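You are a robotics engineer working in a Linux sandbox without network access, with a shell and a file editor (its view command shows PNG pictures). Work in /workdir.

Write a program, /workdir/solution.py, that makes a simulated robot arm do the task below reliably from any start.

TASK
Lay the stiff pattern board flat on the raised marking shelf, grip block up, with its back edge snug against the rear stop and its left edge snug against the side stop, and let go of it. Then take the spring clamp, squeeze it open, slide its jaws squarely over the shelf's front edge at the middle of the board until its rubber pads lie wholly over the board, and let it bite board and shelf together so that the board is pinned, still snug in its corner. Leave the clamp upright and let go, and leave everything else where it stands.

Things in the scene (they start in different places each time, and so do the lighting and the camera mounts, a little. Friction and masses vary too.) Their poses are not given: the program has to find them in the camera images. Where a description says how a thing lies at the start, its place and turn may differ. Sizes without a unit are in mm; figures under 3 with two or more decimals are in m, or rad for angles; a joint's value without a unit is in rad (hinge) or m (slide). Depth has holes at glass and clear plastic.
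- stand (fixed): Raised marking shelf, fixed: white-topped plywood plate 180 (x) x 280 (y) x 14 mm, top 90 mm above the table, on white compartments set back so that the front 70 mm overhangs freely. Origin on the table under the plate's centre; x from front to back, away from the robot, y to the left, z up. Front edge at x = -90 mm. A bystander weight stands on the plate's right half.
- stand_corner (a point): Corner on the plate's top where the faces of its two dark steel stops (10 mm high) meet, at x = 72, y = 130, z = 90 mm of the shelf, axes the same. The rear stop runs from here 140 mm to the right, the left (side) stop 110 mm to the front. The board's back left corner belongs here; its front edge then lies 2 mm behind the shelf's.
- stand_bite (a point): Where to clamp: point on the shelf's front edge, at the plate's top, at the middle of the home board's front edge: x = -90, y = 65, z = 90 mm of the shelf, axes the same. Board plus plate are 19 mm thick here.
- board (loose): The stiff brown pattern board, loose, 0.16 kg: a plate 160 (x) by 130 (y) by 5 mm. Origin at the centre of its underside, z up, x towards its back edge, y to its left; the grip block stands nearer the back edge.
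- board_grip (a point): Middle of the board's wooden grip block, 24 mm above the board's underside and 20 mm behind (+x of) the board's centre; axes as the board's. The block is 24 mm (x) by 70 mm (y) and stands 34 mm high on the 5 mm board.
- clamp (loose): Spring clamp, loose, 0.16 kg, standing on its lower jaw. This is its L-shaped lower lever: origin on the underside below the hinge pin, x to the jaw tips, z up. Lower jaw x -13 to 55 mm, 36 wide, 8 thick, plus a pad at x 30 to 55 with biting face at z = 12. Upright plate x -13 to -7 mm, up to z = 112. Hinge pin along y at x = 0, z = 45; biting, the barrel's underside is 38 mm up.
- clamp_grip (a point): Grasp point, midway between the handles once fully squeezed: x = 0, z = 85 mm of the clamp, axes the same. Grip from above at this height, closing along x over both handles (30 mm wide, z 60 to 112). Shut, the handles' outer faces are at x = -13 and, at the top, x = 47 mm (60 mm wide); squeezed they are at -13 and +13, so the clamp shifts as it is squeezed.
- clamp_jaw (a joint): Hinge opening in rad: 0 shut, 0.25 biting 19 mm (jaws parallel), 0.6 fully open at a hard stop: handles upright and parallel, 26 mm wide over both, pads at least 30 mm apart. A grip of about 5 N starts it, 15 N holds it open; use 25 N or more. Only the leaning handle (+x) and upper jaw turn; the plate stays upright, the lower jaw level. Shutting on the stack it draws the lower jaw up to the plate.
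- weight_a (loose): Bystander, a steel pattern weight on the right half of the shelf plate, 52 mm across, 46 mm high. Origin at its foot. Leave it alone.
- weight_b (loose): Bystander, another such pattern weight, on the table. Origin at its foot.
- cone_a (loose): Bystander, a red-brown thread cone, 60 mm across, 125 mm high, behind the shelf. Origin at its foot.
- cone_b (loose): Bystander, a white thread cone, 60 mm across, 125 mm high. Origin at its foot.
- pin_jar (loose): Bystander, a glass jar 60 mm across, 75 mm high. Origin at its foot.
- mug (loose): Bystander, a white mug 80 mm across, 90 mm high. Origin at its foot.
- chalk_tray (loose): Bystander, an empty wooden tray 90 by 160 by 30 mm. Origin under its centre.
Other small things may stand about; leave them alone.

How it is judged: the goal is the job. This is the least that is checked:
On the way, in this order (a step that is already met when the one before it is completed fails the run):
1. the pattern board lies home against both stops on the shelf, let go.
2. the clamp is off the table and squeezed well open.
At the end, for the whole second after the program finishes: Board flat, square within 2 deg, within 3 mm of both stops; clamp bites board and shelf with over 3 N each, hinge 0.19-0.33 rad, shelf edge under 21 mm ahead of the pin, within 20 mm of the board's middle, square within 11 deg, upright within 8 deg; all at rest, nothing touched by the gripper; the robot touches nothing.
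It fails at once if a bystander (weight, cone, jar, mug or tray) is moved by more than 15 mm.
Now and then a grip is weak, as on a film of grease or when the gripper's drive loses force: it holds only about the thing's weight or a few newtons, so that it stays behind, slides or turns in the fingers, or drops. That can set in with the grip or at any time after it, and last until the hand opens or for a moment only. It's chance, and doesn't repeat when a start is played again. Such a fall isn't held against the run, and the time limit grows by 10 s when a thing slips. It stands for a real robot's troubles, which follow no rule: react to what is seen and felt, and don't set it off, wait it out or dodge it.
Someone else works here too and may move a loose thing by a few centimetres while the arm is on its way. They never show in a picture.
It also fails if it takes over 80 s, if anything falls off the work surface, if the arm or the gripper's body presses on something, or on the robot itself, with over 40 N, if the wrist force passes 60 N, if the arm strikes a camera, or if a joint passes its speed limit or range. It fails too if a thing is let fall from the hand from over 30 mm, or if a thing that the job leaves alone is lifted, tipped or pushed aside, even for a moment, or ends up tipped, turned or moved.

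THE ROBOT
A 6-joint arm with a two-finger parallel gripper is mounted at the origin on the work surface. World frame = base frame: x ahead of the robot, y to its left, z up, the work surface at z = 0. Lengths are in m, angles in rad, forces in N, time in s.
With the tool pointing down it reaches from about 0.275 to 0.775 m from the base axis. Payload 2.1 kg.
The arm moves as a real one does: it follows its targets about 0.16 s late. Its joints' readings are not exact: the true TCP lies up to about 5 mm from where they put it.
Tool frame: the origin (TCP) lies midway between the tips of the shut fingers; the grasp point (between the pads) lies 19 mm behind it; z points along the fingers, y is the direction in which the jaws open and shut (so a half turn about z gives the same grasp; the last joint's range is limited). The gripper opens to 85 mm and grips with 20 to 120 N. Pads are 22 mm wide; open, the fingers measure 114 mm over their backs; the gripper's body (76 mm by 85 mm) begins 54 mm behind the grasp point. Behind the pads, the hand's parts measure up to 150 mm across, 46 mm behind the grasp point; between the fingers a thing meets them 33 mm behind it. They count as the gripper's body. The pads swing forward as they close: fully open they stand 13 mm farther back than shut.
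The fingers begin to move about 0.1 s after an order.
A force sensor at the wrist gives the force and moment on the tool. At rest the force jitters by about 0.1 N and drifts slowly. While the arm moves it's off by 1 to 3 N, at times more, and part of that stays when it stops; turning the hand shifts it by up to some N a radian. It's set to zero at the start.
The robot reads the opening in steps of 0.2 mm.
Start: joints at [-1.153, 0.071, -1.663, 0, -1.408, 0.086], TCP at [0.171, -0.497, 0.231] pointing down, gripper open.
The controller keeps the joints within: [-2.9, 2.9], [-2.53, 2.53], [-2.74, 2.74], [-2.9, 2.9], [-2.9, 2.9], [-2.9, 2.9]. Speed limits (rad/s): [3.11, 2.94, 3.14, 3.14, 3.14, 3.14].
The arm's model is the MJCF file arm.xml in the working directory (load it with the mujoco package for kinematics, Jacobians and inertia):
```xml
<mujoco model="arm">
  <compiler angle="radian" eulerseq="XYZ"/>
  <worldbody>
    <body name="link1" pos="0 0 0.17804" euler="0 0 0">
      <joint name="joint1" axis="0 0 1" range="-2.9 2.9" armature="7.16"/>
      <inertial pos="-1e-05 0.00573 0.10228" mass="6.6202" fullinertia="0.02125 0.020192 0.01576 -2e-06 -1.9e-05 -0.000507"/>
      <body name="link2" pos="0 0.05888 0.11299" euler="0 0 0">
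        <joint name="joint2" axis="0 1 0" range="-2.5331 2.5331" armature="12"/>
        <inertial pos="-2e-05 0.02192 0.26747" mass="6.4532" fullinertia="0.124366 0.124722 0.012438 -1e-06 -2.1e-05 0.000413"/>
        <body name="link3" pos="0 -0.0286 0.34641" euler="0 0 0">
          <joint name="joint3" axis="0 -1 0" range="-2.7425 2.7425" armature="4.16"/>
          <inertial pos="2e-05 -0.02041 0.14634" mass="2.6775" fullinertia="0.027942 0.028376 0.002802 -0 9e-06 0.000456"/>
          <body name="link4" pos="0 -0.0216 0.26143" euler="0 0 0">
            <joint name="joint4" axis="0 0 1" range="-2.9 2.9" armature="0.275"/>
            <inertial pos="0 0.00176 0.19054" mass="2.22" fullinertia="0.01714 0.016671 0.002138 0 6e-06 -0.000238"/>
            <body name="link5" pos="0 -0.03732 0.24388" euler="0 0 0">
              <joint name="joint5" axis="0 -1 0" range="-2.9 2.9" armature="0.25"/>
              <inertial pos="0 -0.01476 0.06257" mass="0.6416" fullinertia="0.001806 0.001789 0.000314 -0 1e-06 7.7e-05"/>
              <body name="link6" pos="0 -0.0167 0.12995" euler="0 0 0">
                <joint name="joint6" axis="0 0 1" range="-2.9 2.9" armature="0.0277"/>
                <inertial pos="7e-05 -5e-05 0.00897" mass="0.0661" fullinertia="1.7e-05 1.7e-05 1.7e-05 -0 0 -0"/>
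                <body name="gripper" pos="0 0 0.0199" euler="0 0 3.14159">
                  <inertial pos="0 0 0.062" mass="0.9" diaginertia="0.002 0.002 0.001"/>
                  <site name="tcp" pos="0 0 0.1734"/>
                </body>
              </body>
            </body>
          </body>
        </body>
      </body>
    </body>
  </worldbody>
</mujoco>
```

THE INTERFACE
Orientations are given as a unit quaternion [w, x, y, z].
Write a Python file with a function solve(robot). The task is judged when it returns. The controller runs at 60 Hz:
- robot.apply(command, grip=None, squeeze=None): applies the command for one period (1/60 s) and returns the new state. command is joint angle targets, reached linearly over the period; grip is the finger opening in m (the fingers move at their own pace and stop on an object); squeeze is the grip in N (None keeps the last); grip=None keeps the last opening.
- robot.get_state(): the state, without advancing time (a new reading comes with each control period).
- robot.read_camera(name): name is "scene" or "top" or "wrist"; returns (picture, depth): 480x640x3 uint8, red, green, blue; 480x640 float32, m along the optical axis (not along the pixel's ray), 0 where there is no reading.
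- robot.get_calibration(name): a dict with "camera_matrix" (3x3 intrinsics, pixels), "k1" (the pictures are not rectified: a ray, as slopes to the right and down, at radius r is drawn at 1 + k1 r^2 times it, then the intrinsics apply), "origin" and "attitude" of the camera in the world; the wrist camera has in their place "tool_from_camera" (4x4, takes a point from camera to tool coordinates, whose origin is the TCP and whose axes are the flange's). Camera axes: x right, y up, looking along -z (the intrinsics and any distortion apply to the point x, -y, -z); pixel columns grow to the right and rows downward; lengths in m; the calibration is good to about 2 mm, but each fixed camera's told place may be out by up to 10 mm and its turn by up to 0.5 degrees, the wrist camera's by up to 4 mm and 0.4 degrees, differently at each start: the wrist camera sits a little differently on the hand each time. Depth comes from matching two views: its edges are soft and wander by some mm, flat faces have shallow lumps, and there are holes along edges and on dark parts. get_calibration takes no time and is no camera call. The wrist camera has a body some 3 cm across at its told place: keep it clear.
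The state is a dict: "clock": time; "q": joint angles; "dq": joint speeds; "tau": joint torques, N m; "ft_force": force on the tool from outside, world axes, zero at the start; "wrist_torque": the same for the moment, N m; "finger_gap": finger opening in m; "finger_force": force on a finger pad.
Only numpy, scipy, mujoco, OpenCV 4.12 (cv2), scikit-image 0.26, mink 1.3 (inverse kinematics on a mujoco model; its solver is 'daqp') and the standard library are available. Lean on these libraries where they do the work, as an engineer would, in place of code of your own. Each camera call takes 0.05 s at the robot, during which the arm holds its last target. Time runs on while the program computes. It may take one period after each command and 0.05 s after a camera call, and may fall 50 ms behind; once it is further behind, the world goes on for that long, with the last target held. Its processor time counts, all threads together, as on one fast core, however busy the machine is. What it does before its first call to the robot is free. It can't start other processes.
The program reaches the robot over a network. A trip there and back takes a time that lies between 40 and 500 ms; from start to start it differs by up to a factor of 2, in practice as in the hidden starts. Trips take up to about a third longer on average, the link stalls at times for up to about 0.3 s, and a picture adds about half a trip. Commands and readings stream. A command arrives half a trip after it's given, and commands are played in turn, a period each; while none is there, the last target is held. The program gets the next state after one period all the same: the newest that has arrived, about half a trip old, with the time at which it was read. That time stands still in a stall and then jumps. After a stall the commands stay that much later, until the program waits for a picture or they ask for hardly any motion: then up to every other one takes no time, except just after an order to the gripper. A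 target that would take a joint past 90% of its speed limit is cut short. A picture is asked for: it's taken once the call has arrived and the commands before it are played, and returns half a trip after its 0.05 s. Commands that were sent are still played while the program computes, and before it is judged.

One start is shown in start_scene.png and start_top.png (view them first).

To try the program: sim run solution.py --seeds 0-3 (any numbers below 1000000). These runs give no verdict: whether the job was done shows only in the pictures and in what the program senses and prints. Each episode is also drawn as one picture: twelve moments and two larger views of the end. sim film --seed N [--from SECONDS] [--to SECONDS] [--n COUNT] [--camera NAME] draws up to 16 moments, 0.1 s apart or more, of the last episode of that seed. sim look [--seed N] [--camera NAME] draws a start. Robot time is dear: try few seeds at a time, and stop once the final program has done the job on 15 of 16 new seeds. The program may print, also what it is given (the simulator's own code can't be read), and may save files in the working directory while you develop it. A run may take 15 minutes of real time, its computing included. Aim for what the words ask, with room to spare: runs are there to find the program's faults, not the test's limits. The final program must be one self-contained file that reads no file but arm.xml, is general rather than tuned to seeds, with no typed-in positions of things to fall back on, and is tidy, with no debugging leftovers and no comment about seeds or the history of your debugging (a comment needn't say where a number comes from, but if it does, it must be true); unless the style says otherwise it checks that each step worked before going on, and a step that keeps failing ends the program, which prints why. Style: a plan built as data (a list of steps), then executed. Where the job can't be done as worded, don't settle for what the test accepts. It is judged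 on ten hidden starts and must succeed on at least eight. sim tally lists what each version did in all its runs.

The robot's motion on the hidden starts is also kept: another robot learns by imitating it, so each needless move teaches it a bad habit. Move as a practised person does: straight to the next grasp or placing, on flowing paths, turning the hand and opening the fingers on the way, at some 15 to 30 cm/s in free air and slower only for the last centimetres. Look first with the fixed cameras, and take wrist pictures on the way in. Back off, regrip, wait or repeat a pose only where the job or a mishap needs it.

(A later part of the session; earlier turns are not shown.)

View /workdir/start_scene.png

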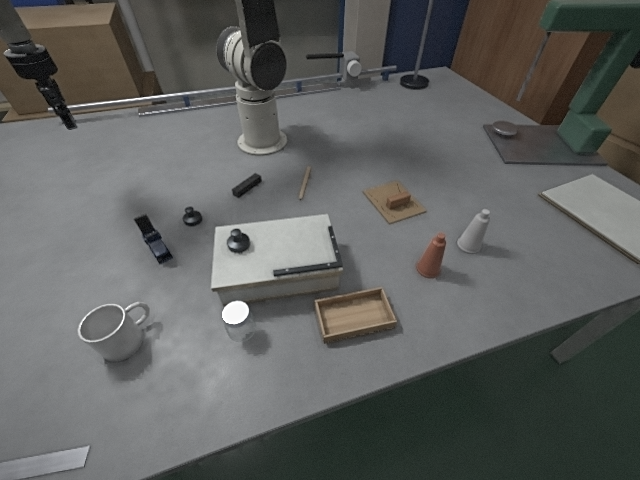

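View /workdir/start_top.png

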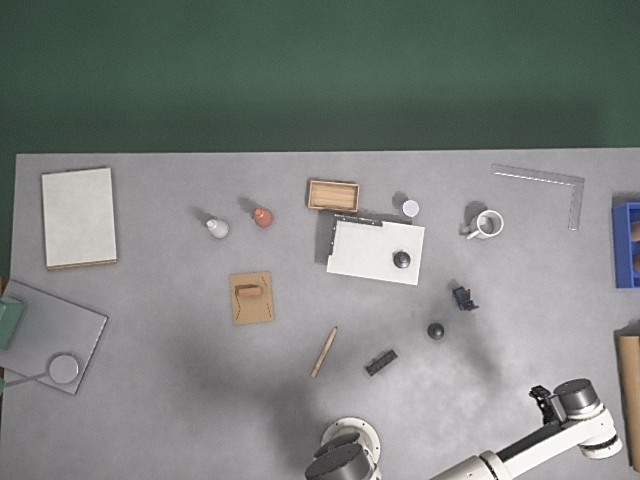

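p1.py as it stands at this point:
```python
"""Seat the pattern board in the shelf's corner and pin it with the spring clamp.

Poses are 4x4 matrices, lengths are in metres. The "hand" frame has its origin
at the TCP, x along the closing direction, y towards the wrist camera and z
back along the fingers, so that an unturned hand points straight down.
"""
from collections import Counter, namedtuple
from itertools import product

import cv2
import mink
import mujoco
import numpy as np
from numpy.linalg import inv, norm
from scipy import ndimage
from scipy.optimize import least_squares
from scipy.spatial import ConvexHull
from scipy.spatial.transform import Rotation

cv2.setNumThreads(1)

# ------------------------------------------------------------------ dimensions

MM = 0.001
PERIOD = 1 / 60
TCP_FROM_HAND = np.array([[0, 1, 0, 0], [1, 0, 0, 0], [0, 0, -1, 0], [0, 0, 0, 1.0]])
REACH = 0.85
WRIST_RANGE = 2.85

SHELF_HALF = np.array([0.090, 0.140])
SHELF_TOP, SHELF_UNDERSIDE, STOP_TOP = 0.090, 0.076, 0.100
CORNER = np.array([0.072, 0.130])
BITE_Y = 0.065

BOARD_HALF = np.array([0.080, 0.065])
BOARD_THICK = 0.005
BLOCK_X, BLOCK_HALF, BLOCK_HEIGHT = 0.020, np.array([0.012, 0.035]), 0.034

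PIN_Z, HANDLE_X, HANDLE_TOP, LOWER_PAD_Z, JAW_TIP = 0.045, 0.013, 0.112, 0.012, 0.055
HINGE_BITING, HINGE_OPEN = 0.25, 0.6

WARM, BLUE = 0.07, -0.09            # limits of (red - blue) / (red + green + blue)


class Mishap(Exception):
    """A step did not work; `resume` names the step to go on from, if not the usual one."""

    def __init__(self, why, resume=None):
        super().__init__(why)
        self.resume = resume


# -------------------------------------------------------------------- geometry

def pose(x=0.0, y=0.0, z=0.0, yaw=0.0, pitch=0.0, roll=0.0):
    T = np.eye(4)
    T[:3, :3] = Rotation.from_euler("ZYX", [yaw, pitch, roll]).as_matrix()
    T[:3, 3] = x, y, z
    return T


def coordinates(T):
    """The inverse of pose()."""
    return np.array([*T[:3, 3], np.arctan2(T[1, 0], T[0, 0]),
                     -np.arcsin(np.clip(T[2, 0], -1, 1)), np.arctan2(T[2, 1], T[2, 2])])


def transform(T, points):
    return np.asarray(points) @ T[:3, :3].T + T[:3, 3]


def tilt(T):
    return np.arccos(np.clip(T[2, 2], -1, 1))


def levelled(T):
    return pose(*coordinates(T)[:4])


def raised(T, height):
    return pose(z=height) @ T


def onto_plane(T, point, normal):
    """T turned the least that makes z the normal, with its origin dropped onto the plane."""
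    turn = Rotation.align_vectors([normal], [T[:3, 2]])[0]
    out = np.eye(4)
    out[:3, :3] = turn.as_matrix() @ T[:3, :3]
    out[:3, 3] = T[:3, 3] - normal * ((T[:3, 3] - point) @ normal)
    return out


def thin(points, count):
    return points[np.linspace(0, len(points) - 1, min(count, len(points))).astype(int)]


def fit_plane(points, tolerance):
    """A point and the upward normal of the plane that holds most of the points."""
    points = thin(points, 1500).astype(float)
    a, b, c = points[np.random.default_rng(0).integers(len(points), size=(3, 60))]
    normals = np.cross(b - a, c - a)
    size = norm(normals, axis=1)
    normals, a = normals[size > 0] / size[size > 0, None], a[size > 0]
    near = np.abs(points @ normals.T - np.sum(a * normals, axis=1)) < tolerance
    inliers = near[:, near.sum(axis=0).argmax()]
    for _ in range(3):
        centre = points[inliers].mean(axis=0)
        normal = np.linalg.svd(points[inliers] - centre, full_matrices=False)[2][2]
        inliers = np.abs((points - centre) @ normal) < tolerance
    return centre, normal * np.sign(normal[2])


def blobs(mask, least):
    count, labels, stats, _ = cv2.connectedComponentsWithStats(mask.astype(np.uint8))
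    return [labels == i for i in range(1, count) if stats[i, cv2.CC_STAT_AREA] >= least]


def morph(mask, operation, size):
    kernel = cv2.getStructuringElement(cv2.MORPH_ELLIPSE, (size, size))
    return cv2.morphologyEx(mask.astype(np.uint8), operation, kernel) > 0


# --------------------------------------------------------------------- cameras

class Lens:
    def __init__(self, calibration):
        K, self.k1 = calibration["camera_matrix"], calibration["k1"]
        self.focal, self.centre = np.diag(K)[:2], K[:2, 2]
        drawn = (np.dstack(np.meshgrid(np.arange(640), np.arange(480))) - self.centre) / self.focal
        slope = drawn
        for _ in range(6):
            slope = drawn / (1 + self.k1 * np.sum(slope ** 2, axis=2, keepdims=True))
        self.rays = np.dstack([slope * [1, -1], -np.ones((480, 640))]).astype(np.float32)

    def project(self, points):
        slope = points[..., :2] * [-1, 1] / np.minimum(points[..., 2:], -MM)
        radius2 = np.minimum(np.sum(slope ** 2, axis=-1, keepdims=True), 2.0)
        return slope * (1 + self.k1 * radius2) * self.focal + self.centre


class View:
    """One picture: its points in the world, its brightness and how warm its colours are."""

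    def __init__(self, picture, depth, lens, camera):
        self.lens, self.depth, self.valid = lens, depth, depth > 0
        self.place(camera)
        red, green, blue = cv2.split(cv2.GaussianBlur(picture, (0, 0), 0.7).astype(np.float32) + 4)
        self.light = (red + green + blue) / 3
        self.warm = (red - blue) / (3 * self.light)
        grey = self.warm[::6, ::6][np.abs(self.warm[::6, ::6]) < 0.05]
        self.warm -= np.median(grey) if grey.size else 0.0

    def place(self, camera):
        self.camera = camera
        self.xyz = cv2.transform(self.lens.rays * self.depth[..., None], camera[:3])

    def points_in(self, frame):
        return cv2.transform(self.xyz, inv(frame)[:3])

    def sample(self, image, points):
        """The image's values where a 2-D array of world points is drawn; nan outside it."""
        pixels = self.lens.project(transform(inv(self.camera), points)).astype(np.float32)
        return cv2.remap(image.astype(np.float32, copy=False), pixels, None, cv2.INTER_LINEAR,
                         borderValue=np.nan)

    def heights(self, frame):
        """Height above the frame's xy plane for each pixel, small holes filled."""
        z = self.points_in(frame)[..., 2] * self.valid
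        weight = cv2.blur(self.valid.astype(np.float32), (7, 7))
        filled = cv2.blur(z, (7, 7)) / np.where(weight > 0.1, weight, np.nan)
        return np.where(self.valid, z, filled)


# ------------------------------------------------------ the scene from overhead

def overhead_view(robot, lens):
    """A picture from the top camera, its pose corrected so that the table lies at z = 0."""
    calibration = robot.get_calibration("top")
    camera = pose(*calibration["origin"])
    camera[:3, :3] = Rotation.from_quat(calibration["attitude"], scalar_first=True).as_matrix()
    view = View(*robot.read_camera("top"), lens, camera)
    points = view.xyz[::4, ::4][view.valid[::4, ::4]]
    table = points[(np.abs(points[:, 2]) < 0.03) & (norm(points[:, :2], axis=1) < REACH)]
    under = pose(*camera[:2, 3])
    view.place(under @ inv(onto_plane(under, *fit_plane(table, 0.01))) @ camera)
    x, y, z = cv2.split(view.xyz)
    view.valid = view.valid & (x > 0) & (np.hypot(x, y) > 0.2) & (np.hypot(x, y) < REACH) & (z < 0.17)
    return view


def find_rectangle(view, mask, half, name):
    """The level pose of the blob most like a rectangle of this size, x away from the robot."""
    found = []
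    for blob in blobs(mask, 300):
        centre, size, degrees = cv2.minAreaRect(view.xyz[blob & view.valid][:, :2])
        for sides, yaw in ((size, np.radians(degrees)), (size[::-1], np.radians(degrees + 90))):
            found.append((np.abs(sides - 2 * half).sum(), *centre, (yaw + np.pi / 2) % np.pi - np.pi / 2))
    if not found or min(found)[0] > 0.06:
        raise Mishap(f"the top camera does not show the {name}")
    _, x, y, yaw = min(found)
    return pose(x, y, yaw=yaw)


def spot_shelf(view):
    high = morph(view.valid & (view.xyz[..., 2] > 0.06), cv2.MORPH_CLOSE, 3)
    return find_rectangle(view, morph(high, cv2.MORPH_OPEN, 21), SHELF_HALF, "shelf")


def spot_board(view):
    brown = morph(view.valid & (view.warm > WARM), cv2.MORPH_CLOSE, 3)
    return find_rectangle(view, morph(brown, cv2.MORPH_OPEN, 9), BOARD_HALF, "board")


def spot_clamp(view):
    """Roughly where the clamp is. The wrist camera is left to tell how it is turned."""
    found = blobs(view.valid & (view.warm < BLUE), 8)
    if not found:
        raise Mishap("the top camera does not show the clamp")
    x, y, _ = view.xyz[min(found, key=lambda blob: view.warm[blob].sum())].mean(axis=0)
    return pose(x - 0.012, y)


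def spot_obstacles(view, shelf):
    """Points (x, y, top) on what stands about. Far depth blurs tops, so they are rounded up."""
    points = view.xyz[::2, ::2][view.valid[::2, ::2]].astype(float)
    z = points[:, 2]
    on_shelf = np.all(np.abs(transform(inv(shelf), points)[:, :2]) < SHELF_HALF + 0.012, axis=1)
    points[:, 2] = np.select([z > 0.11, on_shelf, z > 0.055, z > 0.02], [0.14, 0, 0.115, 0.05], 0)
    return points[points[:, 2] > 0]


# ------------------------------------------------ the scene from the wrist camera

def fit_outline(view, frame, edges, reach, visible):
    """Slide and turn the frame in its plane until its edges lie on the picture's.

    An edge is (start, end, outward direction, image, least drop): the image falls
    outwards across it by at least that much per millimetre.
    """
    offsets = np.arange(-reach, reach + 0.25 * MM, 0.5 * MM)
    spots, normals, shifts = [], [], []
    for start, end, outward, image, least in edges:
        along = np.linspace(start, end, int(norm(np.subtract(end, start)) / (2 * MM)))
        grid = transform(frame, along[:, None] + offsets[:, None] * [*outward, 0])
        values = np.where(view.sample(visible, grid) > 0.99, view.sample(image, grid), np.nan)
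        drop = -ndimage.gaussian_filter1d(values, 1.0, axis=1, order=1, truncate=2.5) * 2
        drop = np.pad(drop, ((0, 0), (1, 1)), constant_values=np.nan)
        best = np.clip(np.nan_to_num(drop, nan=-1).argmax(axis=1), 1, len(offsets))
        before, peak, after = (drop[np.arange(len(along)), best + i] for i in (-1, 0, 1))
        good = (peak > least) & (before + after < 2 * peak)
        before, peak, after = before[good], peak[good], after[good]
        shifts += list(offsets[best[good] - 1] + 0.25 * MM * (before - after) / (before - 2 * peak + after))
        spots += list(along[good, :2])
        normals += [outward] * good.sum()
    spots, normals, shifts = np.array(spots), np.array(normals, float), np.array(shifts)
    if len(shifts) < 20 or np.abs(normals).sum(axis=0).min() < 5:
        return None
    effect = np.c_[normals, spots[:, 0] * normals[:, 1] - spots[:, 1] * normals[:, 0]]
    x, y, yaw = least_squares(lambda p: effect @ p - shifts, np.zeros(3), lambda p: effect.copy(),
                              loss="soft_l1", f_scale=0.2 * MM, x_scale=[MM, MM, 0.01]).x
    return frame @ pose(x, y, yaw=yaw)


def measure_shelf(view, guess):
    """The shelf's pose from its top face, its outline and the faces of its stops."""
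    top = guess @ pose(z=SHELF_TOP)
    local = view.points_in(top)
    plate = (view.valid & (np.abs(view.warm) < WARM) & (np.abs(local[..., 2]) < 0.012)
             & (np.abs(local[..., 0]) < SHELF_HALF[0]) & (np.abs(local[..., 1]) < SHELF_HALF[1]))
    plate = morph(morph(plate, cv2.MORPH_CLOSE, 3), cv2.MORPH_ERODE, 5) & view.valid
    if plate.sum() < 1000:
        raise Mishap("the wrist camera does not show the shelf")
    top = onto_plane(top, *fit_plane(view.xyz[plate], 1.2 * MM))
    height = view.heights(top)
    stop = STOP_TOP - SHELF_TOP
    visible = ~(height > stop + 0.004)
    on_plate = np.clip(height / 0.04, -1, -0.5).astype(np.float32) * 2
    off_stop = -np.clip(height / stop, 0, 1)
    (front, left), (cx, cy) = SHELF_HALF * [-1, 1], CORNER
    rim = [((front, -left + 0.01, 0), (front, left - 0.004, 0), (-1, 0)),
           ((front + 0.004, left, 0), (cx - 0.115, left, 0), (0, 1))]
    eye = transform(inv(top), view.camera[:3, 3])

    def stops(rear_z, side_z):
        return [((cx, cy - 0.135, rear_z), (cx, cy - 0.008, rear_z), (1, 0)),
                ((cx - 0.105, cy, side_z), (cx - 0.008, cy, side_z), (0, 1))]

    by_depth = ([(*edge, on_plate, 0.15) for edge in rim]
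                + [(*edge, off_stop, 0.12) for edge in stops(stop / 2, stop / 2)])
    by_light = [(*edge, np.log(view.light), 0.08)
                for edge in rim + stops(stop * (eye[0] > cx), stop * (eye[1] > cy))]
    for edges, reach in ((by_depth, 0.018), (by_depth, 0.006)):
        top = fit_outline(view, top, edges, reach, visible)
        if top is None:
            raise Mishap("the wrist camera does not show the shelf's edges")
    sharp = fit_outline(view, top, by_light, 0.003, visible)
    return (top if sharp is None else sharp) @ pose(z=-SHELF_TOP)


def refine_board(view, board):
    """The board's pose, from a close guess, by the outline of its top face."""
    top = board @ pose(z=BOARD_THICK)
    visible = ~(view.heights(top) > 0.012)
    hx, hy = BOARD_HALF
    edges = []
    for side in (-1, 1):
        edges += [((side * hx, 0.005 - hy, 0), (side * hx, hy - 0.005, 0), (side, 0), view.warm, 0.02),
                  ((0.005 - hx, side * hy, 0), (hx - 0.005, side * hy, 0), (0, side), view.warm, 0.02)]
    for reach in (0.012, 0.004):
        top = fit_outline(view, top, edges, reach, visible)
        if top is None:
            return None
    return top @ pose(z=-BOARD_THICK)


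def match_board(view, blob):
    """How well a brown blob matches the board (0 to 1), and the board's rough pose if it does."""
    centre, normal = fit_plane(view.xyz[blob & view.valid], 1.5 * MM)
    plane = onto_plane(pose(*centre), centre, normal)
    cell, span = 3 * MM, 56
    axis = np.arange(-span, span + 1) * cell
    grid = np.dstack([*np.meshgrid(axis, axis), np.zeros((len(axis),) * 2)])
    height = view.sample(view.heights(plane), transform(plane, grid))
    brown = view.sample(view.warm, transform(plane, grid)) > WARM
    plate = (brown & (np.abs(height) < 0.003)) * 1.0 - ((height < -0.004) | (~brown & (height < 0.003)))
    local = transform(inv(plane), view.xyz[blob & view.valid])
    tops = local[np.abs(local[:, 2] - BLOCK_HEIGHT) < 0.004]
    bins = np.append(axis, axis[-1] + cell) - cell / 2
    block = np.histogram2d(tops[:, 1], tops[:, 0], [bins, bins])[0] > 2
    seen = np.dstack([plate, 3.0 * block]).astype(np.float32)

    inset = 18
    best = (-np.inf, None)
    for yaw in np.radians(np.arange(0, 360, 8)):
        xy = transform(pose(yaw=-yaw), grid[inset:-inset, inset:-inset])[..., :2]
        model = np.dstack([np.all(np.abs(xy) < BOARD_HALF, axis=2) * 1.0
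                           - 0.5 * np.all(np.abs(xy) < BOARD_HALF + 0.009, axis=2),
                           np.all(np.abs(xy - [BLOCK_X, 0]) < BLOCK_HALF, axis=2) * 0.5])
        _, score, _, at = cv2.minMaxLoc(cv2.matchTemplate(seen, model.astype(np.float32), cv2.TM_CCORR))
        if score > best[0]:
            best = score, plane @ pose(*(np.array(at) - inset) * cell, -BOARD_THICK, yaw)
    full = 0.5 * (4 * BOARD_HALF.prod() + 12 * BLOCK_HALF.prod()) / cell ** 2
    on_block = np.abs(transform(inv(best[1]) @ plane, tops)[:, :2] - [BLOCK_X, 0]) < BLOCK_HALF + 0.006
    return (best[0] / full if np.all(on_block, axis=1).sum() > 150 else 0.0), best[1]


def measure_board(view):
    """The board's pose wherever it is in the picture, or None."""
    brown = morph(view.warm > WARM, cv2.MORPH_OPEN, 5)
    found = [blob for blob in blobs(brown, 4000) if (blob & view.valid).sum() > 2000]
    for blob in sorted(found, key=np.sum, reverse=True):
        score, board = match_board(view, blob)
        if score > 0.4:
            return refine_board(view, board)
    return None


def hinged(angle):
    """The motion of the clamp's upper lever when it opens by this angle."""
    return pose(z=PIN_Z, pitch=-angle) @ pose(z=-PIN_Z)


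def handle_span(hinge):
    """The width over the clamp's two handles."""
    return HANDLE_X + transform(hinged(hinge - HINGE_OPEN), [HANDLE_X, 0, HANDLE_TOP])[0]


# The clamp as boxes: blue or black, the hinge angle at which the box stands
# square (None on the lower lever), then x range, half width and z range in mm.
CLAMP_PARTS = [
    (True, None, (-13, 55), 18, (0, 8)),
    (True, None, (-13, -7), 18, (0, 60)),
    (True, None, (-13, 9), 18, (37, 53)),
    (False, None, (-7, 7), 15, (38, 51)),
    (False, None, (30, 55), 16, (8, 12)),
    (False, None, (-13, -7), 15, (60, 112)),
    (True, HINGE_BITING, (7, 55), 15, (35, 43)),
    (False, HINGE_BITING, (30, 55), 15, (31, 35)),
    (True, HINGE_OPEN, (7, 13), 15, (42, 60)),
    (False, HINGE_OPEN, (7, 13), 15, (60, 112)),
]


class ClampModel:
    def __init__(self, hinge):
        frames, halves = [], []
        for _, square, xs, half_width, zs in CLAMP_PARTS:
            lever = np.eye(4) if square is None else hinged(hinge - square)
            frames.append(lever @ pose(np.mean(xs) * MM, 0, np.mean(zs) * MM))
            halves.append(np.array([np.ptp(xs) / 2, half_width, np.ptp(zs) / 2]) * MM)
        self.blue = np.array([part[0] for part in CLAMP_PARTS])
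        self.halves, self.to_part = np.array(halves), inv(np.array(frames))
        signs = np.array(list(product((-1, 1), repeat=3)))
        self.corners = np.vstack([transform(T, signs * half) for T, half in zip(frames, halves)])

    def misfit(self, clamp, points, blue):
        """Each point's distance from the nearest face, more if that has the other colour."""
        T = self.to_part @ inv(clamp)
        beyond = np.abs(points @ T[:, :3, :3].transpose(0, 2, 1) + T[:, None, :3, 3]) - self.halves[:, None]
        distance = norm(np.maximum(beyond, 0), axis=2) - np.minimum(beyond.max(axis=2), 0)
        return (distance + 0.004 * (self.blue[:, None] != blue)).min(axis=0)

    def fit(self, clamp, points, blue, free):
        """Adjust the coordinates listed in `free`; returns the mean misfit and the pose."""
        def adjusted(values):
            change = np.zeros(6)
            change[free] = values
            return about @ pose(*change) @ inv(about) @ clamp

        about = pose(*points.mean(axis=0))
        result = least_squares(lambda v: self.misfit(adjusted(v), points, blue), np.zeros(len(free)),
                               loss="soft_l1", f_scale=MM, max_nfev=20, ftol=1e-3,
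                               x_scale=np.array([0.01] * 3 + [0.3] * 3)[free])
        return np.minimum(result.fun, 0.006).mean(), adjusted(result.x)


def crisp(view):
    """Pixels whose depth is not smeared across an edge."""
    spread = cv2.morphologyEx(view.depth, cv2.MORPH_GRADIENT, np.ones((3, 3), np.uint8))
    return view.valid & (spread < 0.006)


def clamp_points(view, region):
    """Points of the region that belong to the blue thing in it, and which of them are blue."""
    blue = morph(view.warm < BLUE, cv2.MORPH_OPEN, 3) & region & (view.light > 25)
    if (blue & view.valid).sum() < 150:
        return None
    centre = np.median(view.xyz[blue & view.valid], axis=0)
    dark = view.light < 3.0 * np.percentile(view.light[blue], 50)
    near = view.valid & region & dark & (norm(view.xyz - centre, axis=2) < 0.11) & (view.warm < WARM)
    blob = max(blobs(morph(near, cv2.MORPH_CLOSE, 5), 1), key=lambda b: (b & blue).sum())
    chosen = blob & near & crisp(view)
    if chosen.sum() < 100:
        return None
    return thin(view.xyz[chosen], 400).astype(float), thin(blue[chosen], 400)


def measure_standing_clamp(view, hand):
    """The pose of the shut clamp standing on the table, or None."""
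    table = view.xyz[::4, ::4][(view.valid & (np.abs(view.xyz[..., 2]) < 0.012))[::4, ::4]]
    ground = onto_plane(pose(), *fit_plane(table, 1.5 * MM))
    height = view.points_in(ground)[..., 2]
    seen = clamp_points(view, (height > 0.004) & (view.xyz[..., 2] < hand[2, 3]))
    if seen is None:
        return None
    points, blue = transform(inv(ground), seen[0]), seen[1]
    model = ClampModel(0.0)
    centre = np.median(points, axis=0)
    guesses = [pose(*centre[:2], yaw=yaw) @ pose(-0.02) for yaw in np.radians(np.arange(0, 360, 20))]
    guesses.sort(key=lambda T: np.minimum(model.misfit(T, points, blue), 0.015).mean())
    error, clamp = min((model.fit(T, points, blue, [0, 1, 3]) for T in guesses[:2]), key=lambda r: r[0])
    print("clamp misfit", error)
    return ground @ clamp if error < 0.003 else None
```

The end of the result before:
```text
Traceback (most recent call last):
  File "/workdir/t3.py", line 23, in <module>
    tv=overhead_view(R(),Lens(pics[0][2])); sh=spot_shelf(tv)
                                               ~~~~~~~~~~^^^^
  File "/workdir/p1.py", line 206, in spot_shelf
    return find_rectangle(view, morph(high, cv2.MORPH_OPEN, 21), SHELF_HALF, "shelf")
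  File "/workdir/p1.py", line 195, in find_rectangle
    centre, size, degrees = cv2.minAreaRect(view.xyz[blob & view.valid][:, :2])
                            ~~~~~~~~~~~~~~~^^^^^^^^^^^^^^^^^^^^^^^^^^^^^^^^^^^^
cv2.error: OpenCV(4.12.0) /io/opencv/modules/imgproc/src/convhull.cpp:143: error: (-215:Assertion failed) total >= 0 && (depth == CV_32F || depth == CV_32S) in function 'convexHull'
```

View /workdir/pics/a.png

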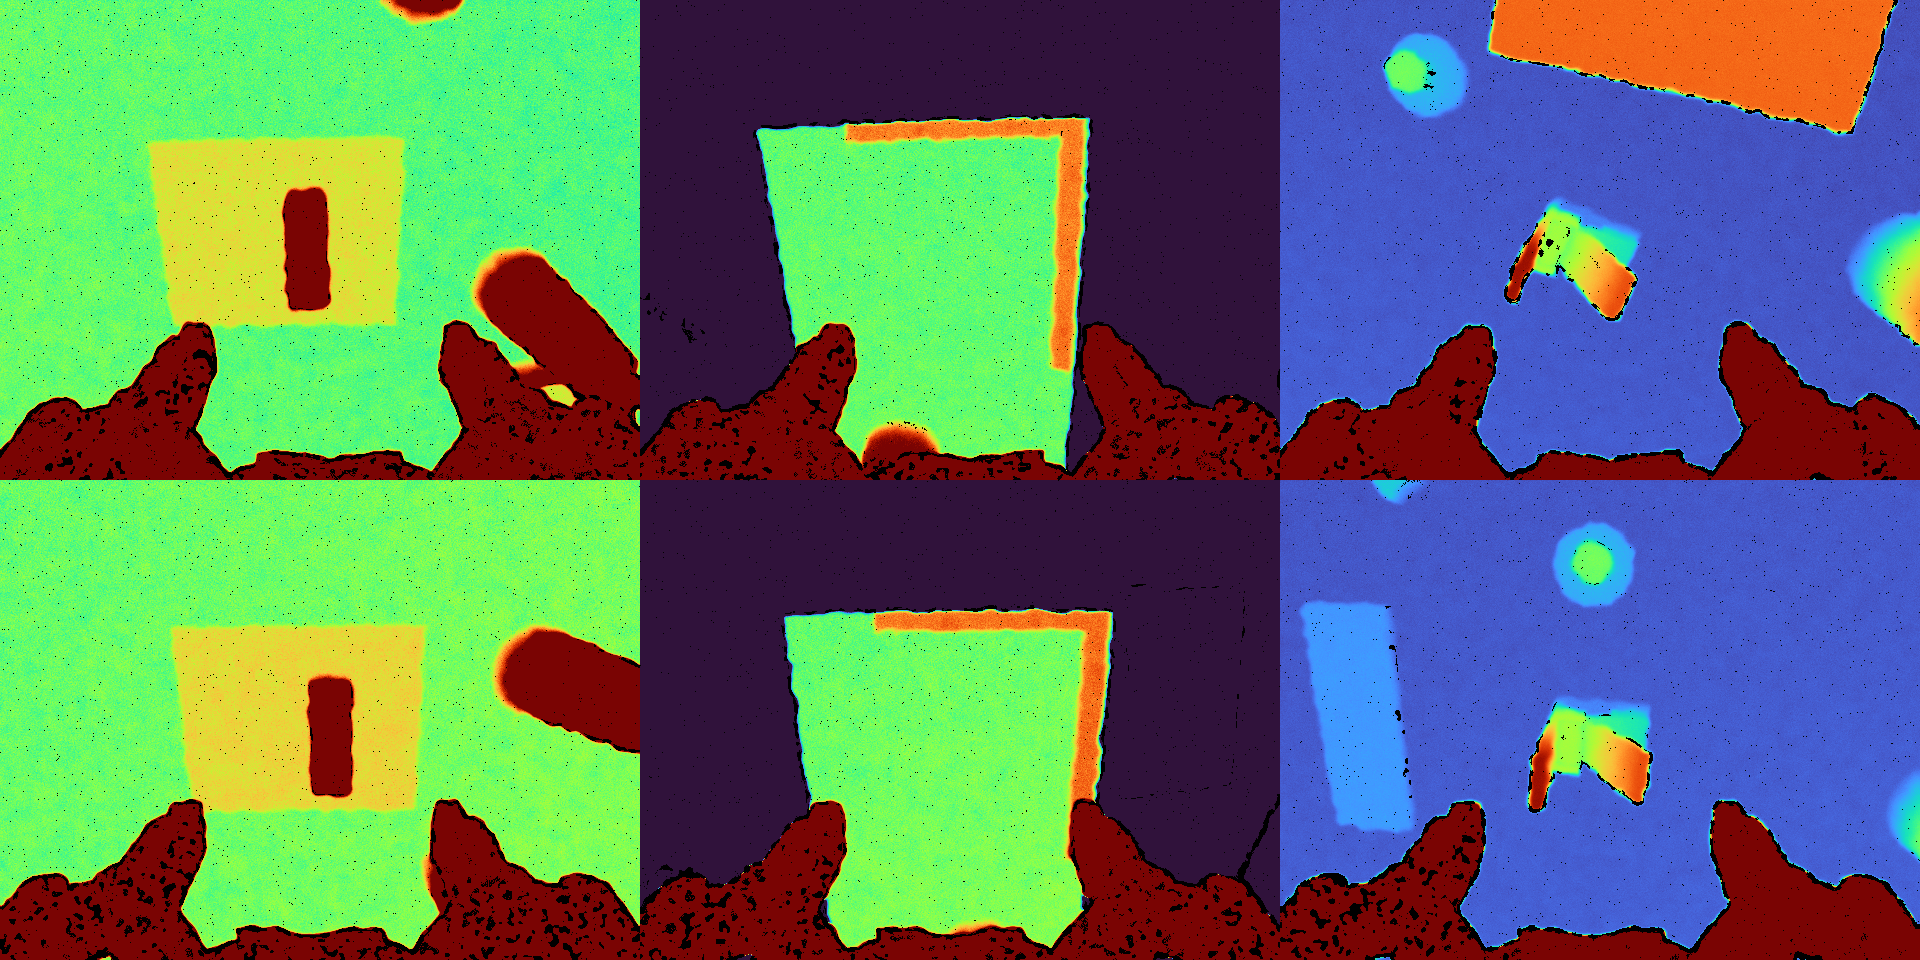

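```bash
cd /workdir; python - <<'E'
from p1 import *
import pickle,glob
log,pics,o=pickle.load(open(glob.glob('data/e*')[0],'rb'))
print(pics[0][1][1].dtype,pics[1][1][1].dtype)
class R:
    def get_calibration(s,n): return pics[0][2]
    def read_camera(s,n): return pics[0][1]
v=overhead_view(R(),Lens(pics[0][2])); print(v.xyz.dtype,v.valid.sum(),v.camera)
E
```

```text
float32 float32
float32 101034 [[-2.02971929e-02  9.94562906e-01 -1.02140341e-01  4.47979075e-01]
 [-9.99792820e-01 -2.00345998e-02  3.59620893e-03  4.96331865e-02]
 [ 1.53031515e-03  1.02192173e-01  9.94763499e-01  1.61499872e+00]
 [ 0.00000000e+00  0.00000000e+00  0.00000000e+00  1.00000000e+00]]
```

```bash
cd /workdir; sed -i 's/cv2.minAreaRect(view.xyz\[blob & view.valid\]\[:, :2\])/cv2.minAreaRect(view.xyz[blob \& view.valid][:, :2].copy())/' p1.py; OMP_NUM_THREADS=1 python t3.py
```

View /workdir/pics/a.png

```text
[array([ 0.5239, -0.1441,  0.    , -0.2322,  0.    ,  0.    ]), array([ 0.5927,  0.3028,  0.    , -0.1168,  0.    ,  0.    ]), array([ 0.4327, -0.3673,  0.    ,  0.    , -0.    ,  0.    ])] 543
1 [ 0.5854  0.3009  0.0027 -0.0963  0.0015 -0.0006] 0.106
2 [ 0.5212 -0.143   0.0029 -0.199   0.0018 -0.0017] 0.025
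clamp misfit 0.0007973848704710129
3 [ 4.247e-01 -3.702e-01  2.800e-03 -3.909e-01  4.000e-04 -6.200e-03] 0.052
clamp misfit 0.0006323002973689454
4 [ 0.4247 -0.3691  0.0025 -0.4188  0.0007 -0.0061] 0.055
[array([ 0.6491, -0.013 ,  0.    ,  0.2129, -0.    ,  0.    ]), array([ 0.5606,  0.3915,  0.    ,  0.05  , -0.    ,  0.    ]), array([ 0.3918, -0.2827,  0.    ,  0.    , -0.    ,  0.    ])] 755
1 [ 0.5688  0.3792  0.0033  0.0234 -0.002  -0.002 ] 0.112
2 [ 0.6568 -0.0249  0.0036  0.2067 -0.0027 -0.004 ] 0.027
clamp misfit 0.0008109356305338049
3 [ 0.3921 -0.3031  0.0036 -0.1242 -0.0016 -0.0053] 0.05
clamp misfit 0.00081255826411708
4 [ 0.3921 -0.3037  0.0034 -0.0926 -0.0018 -0.0054] 0.051
```

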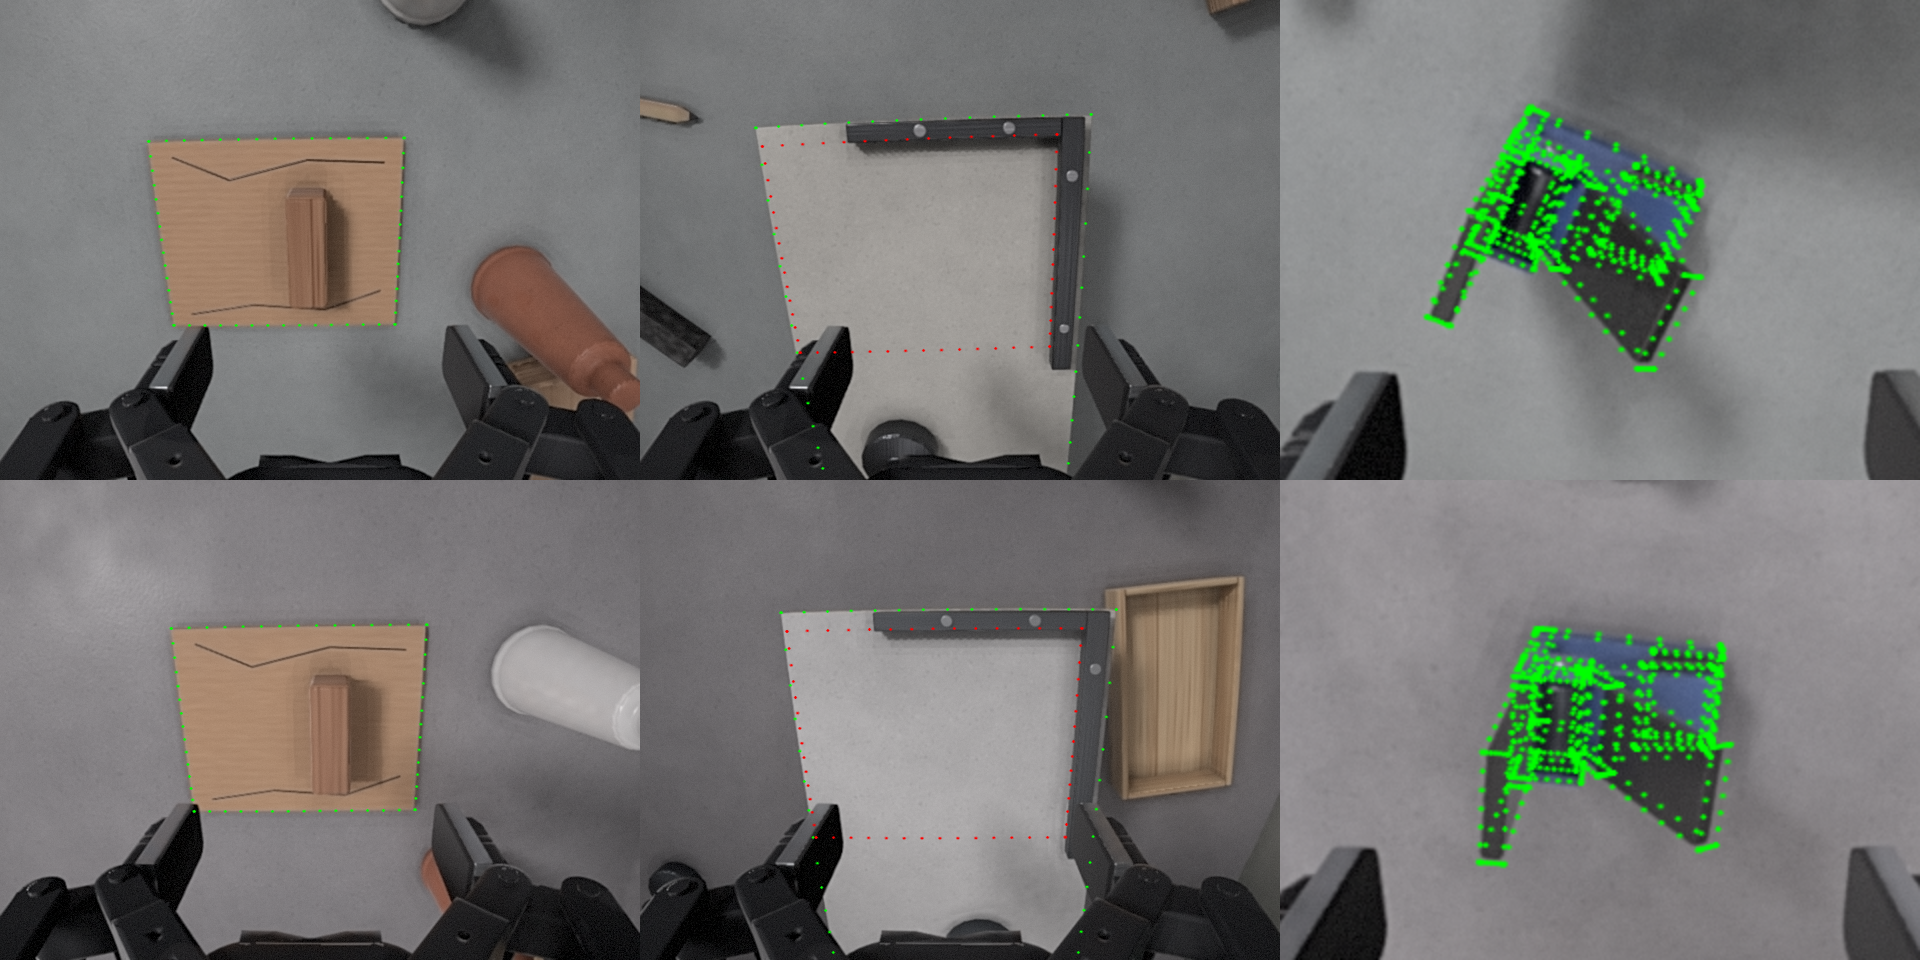

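```bash
cd /workdir; python - <<'E'
s=open('p1.py').read()
s=s.replace('''    view.place(under @ inv(onto_plane(under, *fit_plane(table, 0.01))) @ camera)
''','''    level = inv(onto_plane(under, *fit_plane(table, 0.01))) @ camera
    level[:2, 3] = camera[:2, 3]
    view.place(level)
''').replace("((by_depth, 0.018), (by_depth, 0.006))","((by_depth, 0.024), (by_depth, 0.006))")
open('p1.py','w').write(s)
E
cat > p2.py <<'E'


def measure_held_clamp(view, hand, expected, hinge, shelf):
    """The pose of the clamp that hangs below the fingers or sits on the shelf, or None."""
    on_shelf = view.points_in(shelf)
    plate = np.all(np.abs(on_shelf[..., :2]) < SHELF_HALF + 0.003, axis=2) & (on_shelf[..., 2] < 0.098)
    seen = clamp_points(view, ~plate & (view.points_in(hand)[..., 2] < -0.002) & (on_shelf[..., 2] > 0.052))
    if seen is None:
        return None
    error, clamp = ClampModel(hinge).fit(expected, *seen, list(range(6)))
    print("held misfit", error, coordinates(inv(expected) @ clamp).round(4))
    return clamp if error < 0.003 else None


# ---------------------------------------------------------------------- the arm

FAST, NEAR, SLOW = 0.28, 0.12, 0.04     # speeds in m/s
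TURN_RADIUS = 0.16                      # a turn of 1 rad takes as long as a move of this length


def pad_setback(gap):
    """How far the pads stand back from where they are when shut."""
    return 0.0572 - np.sqrt(0.0575 ** 2 - (gap / 2 - 0.0055) ** 2)


def wrist_angle(hand):
    """About what the last joint must be for this pose, within a half turn of zero."""
    x, y, _, yaw = coordinates(hand)[:4]
    return (np.arctan2(y, x) + 0.11 - yaw + np.pi / 2) % (2 * np.pi) - np.pi


class Arm:
    def __init__(self, robot, model):
        self.robot = robot
        self.goal, self.probe = mink.Configuration(model), mink.Configuration(model)
        self.task = mink.FrameTask("tcp", "site", position_cost=1.0, orientation_cost=0.3)
        self.state = robot.get_state()
        self.goal.update(self.state["q"])
        self.target = self.hand()
        self.grip, self.squeeze = self.state["finger_gap"], 40.0

    def hand(self):
        """Where the hand was at the latest reading."""
        self.probe.update(self.state["q"])
        return self.probe.get_transform_frame_to_world("tcp", "site").as_matrix() @ TCP_FROM_HAND

    @property
    def gap(self):
        return self.state["finger_gap"]

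    @property
    def force(self):
        return np.asarray(self.state["ft_force"])

    def command(self, target):
        self.task.set_target(mink.SE3.from_matrix(target @ TCP_FROM_HAND))
        for _ in range(2):
            self.goal.integrate_inplace(mink.solve_ik(self.goal, [self.task], 1.0, "daqp", 1e-6), 1.0)
        self.target = target
        self.state = self.robot.apply(self.goal.q, self.grip, self.squeeze)

    def hold(self, seconds, until=lambda: False):
        for _ in range(round(seconds / PERIOD)):
            if until():
                return True
            self.command(self.target)
        return until()

    def follow(self, legs, blend=0.4, stop=lambda: False):
        """Flow through the (pose, speed) legs; brake and return False if `stop` comes true."""
        def unwrapped(T):
            values = coordinates(T)
            values[3] = np.arctan2(values[1], values[0]) + 0.11 - np.pi / 2 - wrist_angle(T)
            return values

        knots = np.array([unwrapped(T) for T in [self.target] + [leg[0] for leg in legs]])
        steps = np.diff(knots, axis=0)
        lengths = np.maximum(norm(steps[:, :3], axis=1), TURN_RADIUS * norm(steps[:, 3:], axis=1))
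        times = np.append(0, np.cumsum(lengths / [leg[1] for leg in legs]))
        ticks = np.arange(0, times[-1] + PERIOD, PERIOD)
        path = np.column_stack([np.interp(ticks, times, column) for column in knots.T])
        window = np.hanning(round(blend / PERIOD) + 2)[1:-1]
        path = np.pad(path, ((len(window) // 2,) * 2, (0, 0)), mode="edge")
        path = ndimage.convolve1d(path, window / window.sum(), axis=0, mode="nearest")
        for i, values in enumerate(path):
            self.command(pose(*values))
            if stop():
                velocity = values - path[max(i - 1, 0)]
                for share in np.linspace(1, 0, 2 + int(norm(velocity[:3]) / PERIOD / 0.025))[1:]:
                    values = values + share * velocity
                    self.command(pose(*values))
                return False
        return True

    def pushed(self, limit):
        """A test of whether the wrist force has changed by this much since now."""
        before = self.force
        return lambda: norm(self.force - before) > limit


def route(start, end, obstacles, box, speed=FAST):
    """Legs that take the hand from start to end, lifting what it holds over the obstacles.

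    `box` is that load in the hand's frame, as its two opposite corners.
    """
    a, b = coordinates(start), coordinates(end)
    b[3] = a[3] + (b[3] - a[3] + np.pi) % (2 * np.pi) - np.pi
    shares = np.linspace(0, 1, 25)
    low, high = np.asarray(box)
    profile = [(0.0, a[2]), (1.0, b[2]), (0.5, -1.0)]
    for share in shares:
        xy = transform(inv(pose(*(a + share * (b - a))[:4])), obstacles)[:, :2]
        under = np.all((xy > low[:2] - 0.02) & (xy < high[:2] + 0.02), axis=1)
        if under.any():
            profile.append((share, obstacles[under, 2].max() + 0.02 - low[2]))
    profile = np.array(profile)
    crest = sorted(map(tuple, profile[ConvexHull(profile).vertices]))
    legs = []
    for share, z in crest:
        if z > a[2] + share * (b[2] - a[2]) + 0.002:
            values = a + share * (b - a)
            legs.append((pose(*values[:2], z, *values[3:]), speed))
    return legs + [(end, speed)]


# --------------------------------------------------------------------- the job

BOARD_HOME = pose(*(CORNER - BOARD_HALF), SHELF_TOP)        # in the shelf's frame
BOARD_GRASP = pose(BLOCK_X, 0, 0.013)                       # the hand, in the board's frame
CLAMP_GRASP_Z = 0.070
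CLAMP_HOME = pose(-SHELF_HALF[0] - 0.011, BITE_Y, SHELF_UNDERSIDE - LOWER_PAD_Z)
FINGERS = [(-0.055, -0.02, 0.0), (0.055, 0.02, 0.0)]


class Job:
    """The robot, and what is known so far about where things are."""

    def __init__(self, robot):
        model = mujoco.MjModel.from_xml_path("arm.xml")
        self.robot = robot
        self.arm = Arm(robot, model)
        self.top_lens = Lens(robot.get_calibration("top"))
        wrist = robot.get_calibration("wrist")
        self.wrist_lens, self.mount = Lens(wrist), TCP_FROM_HAND @ wrist["tool_from_camera"]
        self.shelf = self.board = self.clamp = self.obstacles = None

    def look(self, settle=0.12):
        """A wrist picture, and the pose of the hand that took it."""
        self.arm.hold(settle)
        picture, depth = self.robot.read_camera("wrist")
        self.arm.state = self.robot.get_state()
        hand = self.arm.hand()
        return View(picture, depth, self.wrist_lens, hand @ self.mount), hand

    def clutter(self):
        """Everything that a carried thing has to clear, the shelf included."""
        xs, ys = np.meshgrid(*(np.linspace(-half, half, 15) for half in SHELF_HALF))
        plate = np.column_stack([xs.ravel(), ys.ravel(), np.full(xs.size, STOP_TOP)])
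        return np.vstack([self.obstacles, transform(levelled(self.shelf), plate)])


def survey(job):
    view = overhead_view(job.robot, job.top_lens)
    job.shelf, job.board, job.clamp = spot_shelf(view), spot_board(view), spot_clamp(view)
    job.obstacles = spot_obstacles(view, job.shelf)


def grasp_board(job):
    arm = job.arm
    arm.grip = 0.060
    above = raised(levelled(job.board) @ BOARD_GRASP, 0.09)
    arm.follow(route(arm.target, above, job.clutter(), FINGERS))
    view, _ = job.look(0.05)
    board = measure_board(view)
    if board is None:
        raise Mishap("the wrist camera does not show the board")
    job.board = board = levelled(board)
    grasp = board @ BOARD_GRASP
    if not arm.follow([(grasp @ pose(z=0.045), 0.2), (grasp, NEAR)], stop=arm.pushed(12)):
        raise Mishap("the fingers met something above the board")
    arm.grip, arm.squeeze = 0.0, 40.0
    arm.hold(1.0, lambda: arm.state["finger_force"] > 20)
    print("board gap", arm.gap)


def seat_board(job):
    arm = job.arm
    load = [(*(-BOARD_HALF - [BLOCK_X, 0]), -0.013), (*(BOARD_HALF - [BLOCK_X, 0]), 0)]
    hover = job.shelf @ BOARD_HOME @ pose(-0.018, -0.012, 0.03) @ BOARD_GRASP
    lift = raised(arm.target, 0.04)
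    arm.follow([(lift, 0.18)] + route(lift, hover, job.clutter(), load))
    view, hand = job.look(0.18)
    job.shelf, board = measure_shelf(view, job.shelf), measure_board(view)
    held = inv(board) @ hand
    print("held", coordinates(held).round(4), "shelf", coordinates(job.shelf).round(4))
    home = job.shelf @ BOARD_HOME
    arm.follow([(home @ pose(-0.006, -0.006, 0.012) @ held, NEAR), (home @ pose(-0.004, -0.004, 0.001) @ held, SLOW)], 0.3)
    arm.hold(0.4)
    for d in ((1, 0, 0), (0, 1, 0), (0, 0, -1)):
        f0, start = arm.force, arm.target
        for i in range(150):
            arm.command(pose(*(home[:3, :3] @ d * i * 0.004 * PERIOD)) @ start)
            if norm(arm.force - f0) > 8: break
        for _ in range(20): arm.command(arm.target)
        arm.follow([(start, SLOW)], 0.2); arm.hold(0.3)
    arm.follow([(home @ pose(0, 0, 0.0005) @ held, 0.02)], 0.2)
    arm.hold(0.3)
    arm.grip = 0.06
    arm.hold(1.0, lambda: arm.gap > 0.028)


def check_board(job):
    arm = job.arm
    arm.follow([(raised(arm.target, 0.05), 0.18)])
    view, _ = job.look(0.05)
    job.shelf, job.board = measure_shelf(view, job.shelf), measure_board(view)
    print("board off", coordinates(inv(job.shelf @ BOARD_HOME) @ job.board).round(4))


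def grasp_clamp(job):
    arm = job.arm
    arm.grip = 0.082
    above = job.clamp @ pose(0.017, 0, 0.15)
    arm.follow(route(arm.target, above, job.clutter(), FINGERS))
    view, hand = job.look(0.05)
    clamp = measure_standing_clamp(view, hand)
    job.clamp = clamp = levelled(clamp)

    def gripping(gap):
        return clamp @ pose(gap / 2 - HANDLE_X, 0, CLAMP_GRASP_Z - pad_setback(gap))

    span = handle_span(0.0)
    grasp = gripping(span)
    if not arm.follow([(grasp @ pose(z=0.055), NEAR), (grasp, NEAR)], stop=arm.pushed(12)):
        raise Mishap("the fingers met something above the clamp")
    arm.squeeze = 50.0
    for gap in np.linspace(arm.grip, 0.02, 36):
        arm.grip = gap
        arm.command(gripping(np.clip(gap, 2 * HANDLE_X, span)))
    arm.grip = 0.0
    arm.hold(0.8, lambda: arm.gap < 0.029 and arm.state["finger_force"] > 25)
    print("clamp gap", arm.gap)


def set_clamp(job):
    arm = job.arm
    held = pose(z=CLAMP_GRASP_Z)
    home = job.shelf @ CLAMP_HOME
    ready = levelled(home) @ pose(-0.065, 0, -0.003) @ held
    load = [(-HANDLE_X, -0.018, -CLAMP_GRASP_Z), (JAW_TIP, 0.018, 0)]
    clutter = job.clutter()
    clutter = clutter[norm(clutter[:, :2] - transform(job.clamp, [0.017, 0, 0])[:2], axis=1) > 0.05]
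    lift = raised(arm.target, 0.03)
    x, y, _, yaw = coordinates(inv(job.shelf) @ lift)[:4]
    stations = [lift, ready]
    ready_x = (inv(job.shelf) @ ready)[0, 3]
    if x > ready_x:
        stations.insert(1, levelled(job.shelf) @ pose(ready_x - 0.01, np.sign(y) * min(abs(y), SHELF_HALF[1] + 0.05), ready[2, 3], yaw / 2))
    legs = [(lift, 0.18)]
    for a, b in zip(stations, stations[1:]):
        legs += route(a, b, clutter, load, 0.25)
    arm.follow(legs)
    view, hand = job.look(0.18)
    clamp = measure_held_clamp(view, hand, hand @ inv(held), HINGE_OPEN, job.shelf)
    print("shelf", coordinates(inv(job.shelf) @ measure_shelf(view, job.shelf)).round(4))
    arm.follow([(home @ pose(-0.055, 0, -0.004) @ held, 0.08), (home @ pose(-0.012, 0, -0.004) @ held, 0.08), (home @ pose(0, 0, -0.002) @ held, SLOW)], 0.3, arm.pushed(10))
    job.look(0.3)
    span = handle_span(HINGE_BITING)
    for gap in np.linspace(2 * HANDLE_X, span, 30):
        arm.grip = gap
        arm.command(home @ pose(gap / 2 - HANDLE_X, 0, -0.001 - pad_setback(gap)) @ held)
    arm.grip = 0.075
    arm.hold(1.0, lambda: arm.gap > span + 0.006)


def check_clamp(job):
    arm = job.arm
    arm.follow([(raised(arm.target, 0.075), 0.18)])
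    view, hand = job.look(0.05)
    job.shelf = measure_shelf(view, job.shelf)
    clamp = measure_held_clamp(view, hand, job.shelf @ CLAMP_HOME, HINGE_BITING, job.shelf)
    board = measure_board(view)
    print("board off", coordinates(inv(job.shelf @ BOARD_HOME) @ board).round(4))


def solve(robot):
    job = Job(robot)
    for step in (survey, grasp_board, seat_board, check_board, grasp_clamp, set_clamp, check_clamp):
        print(step.__name__, job.arm.state["clock"])
        step(job)
E
cat > rec.py <<'E'


import pickle, traceback, os
class Rec:
    def __init__(s,r): s.r=r; s.log=[]; s.pics=[]
    def get_state(s): return s.r.get_state()
    def get_calibration(s,n): return s.r.get_calibration(n)
    def apply(s,q,g=None,sq=None):
        st=s.r.apply(q,g,sq); s.log.append((np.array(q),g,sq,st)); return st
    def read_camera(s,n):
        a=s.r.get_state(); im=s.r.read_camera(n); s.pics.append((n,im,s.r.get_calibration(n),a,s.r.get_state(),len(s.log))); return im
_solve=solve
def solve(robot):
    r=Rec(robot)
    try: _solve(r)
    except Exception: print(traceback.format_exc())
    name=f'data/r{os.getpid()}.pkl'; print('saved',name)
    pickle.dump((r.log,r.pics),open(name,'wb'))
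E
cat p1.py p2.py rec.py > dev.py; sim run dev.py --seeds 0-1
```

```text
seed 0: stopped at 27.62 s: the force at the wrist passed 60 N (27.62 s, 0.56 s of it while the program computed)
  peaks (forces smoothed over 0.04 s; joint_speed as a share of its limit): {'wrist_N': 62.79, 'joint_speed': 0.24}
  printed:
    survey 0.0
    grasp_board 0.0
    board gap 0.023349
    seat_board 5.825
    held [ 0.018   0.0015  0.0141  0.001  -0.0038  0.0005] shelf [ 0.52   -0.1432  0.0025 -0.2068  0.0024 -0.0022]
    check_board 17.825
    board off [-0.0016  0.001  -0.0001  0.0087 -0.0009 -0.0005]
    grasp_clamp 18.8333
    clamp misfit 0.0006725819054071995
    clamp gap 0.051766
    set_clamp 23.6083
    held misfit 0.0012442878378380873 [-0.0148  0.0004 -0.0063 -0.0236  0.1548 -0.0454]
    shelf [-0.0045  0.0021 -0.0017 -0.0034  0.0002 -0.0008]
seed 1: stopped at 27.29 s: the force at the wrist passed 60 N (27.29 s, 0.49 s of it while the program computed)
  peaks (forces smoothed over 0.04 s; joint_speed as a share of its limit): {'wrist_N': 61.86, 'joint_speed': 0.26}
  printed:
    survey 0.0
    grasp_board 0.0
    board gap 0.023349
    seat_board 5.9333
    held [0.022  0.0023 0.014  0.004  0.0001 0.0006] shelf [ 0.657  -0.025   0.0032  0.2078 -0.0027 -0.0038]
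    check_board 17.9
    board off [-0.0001  0.001   0.0001  0.0149  0.0013 -0.0005]
    grasp_clamp 18.8583
    clamp misfit 0.0007887511487804083
    clamp gap 0.051947
    set_clamp 23.6667
    held misfit 0.0014229101007006157 [-0.0121 -0.001  -0.005   0.0449  0.1709 -0.082 ]
    shelf [-0.0034  0.002   0.0003  0.0148 -0.0018 -0.0009]
seed 0 drawn, picture: /workdir/pics/film_10_0.png
seed 1 drawn, picture: /workdir/pics/film_10_1.png
2 run
```

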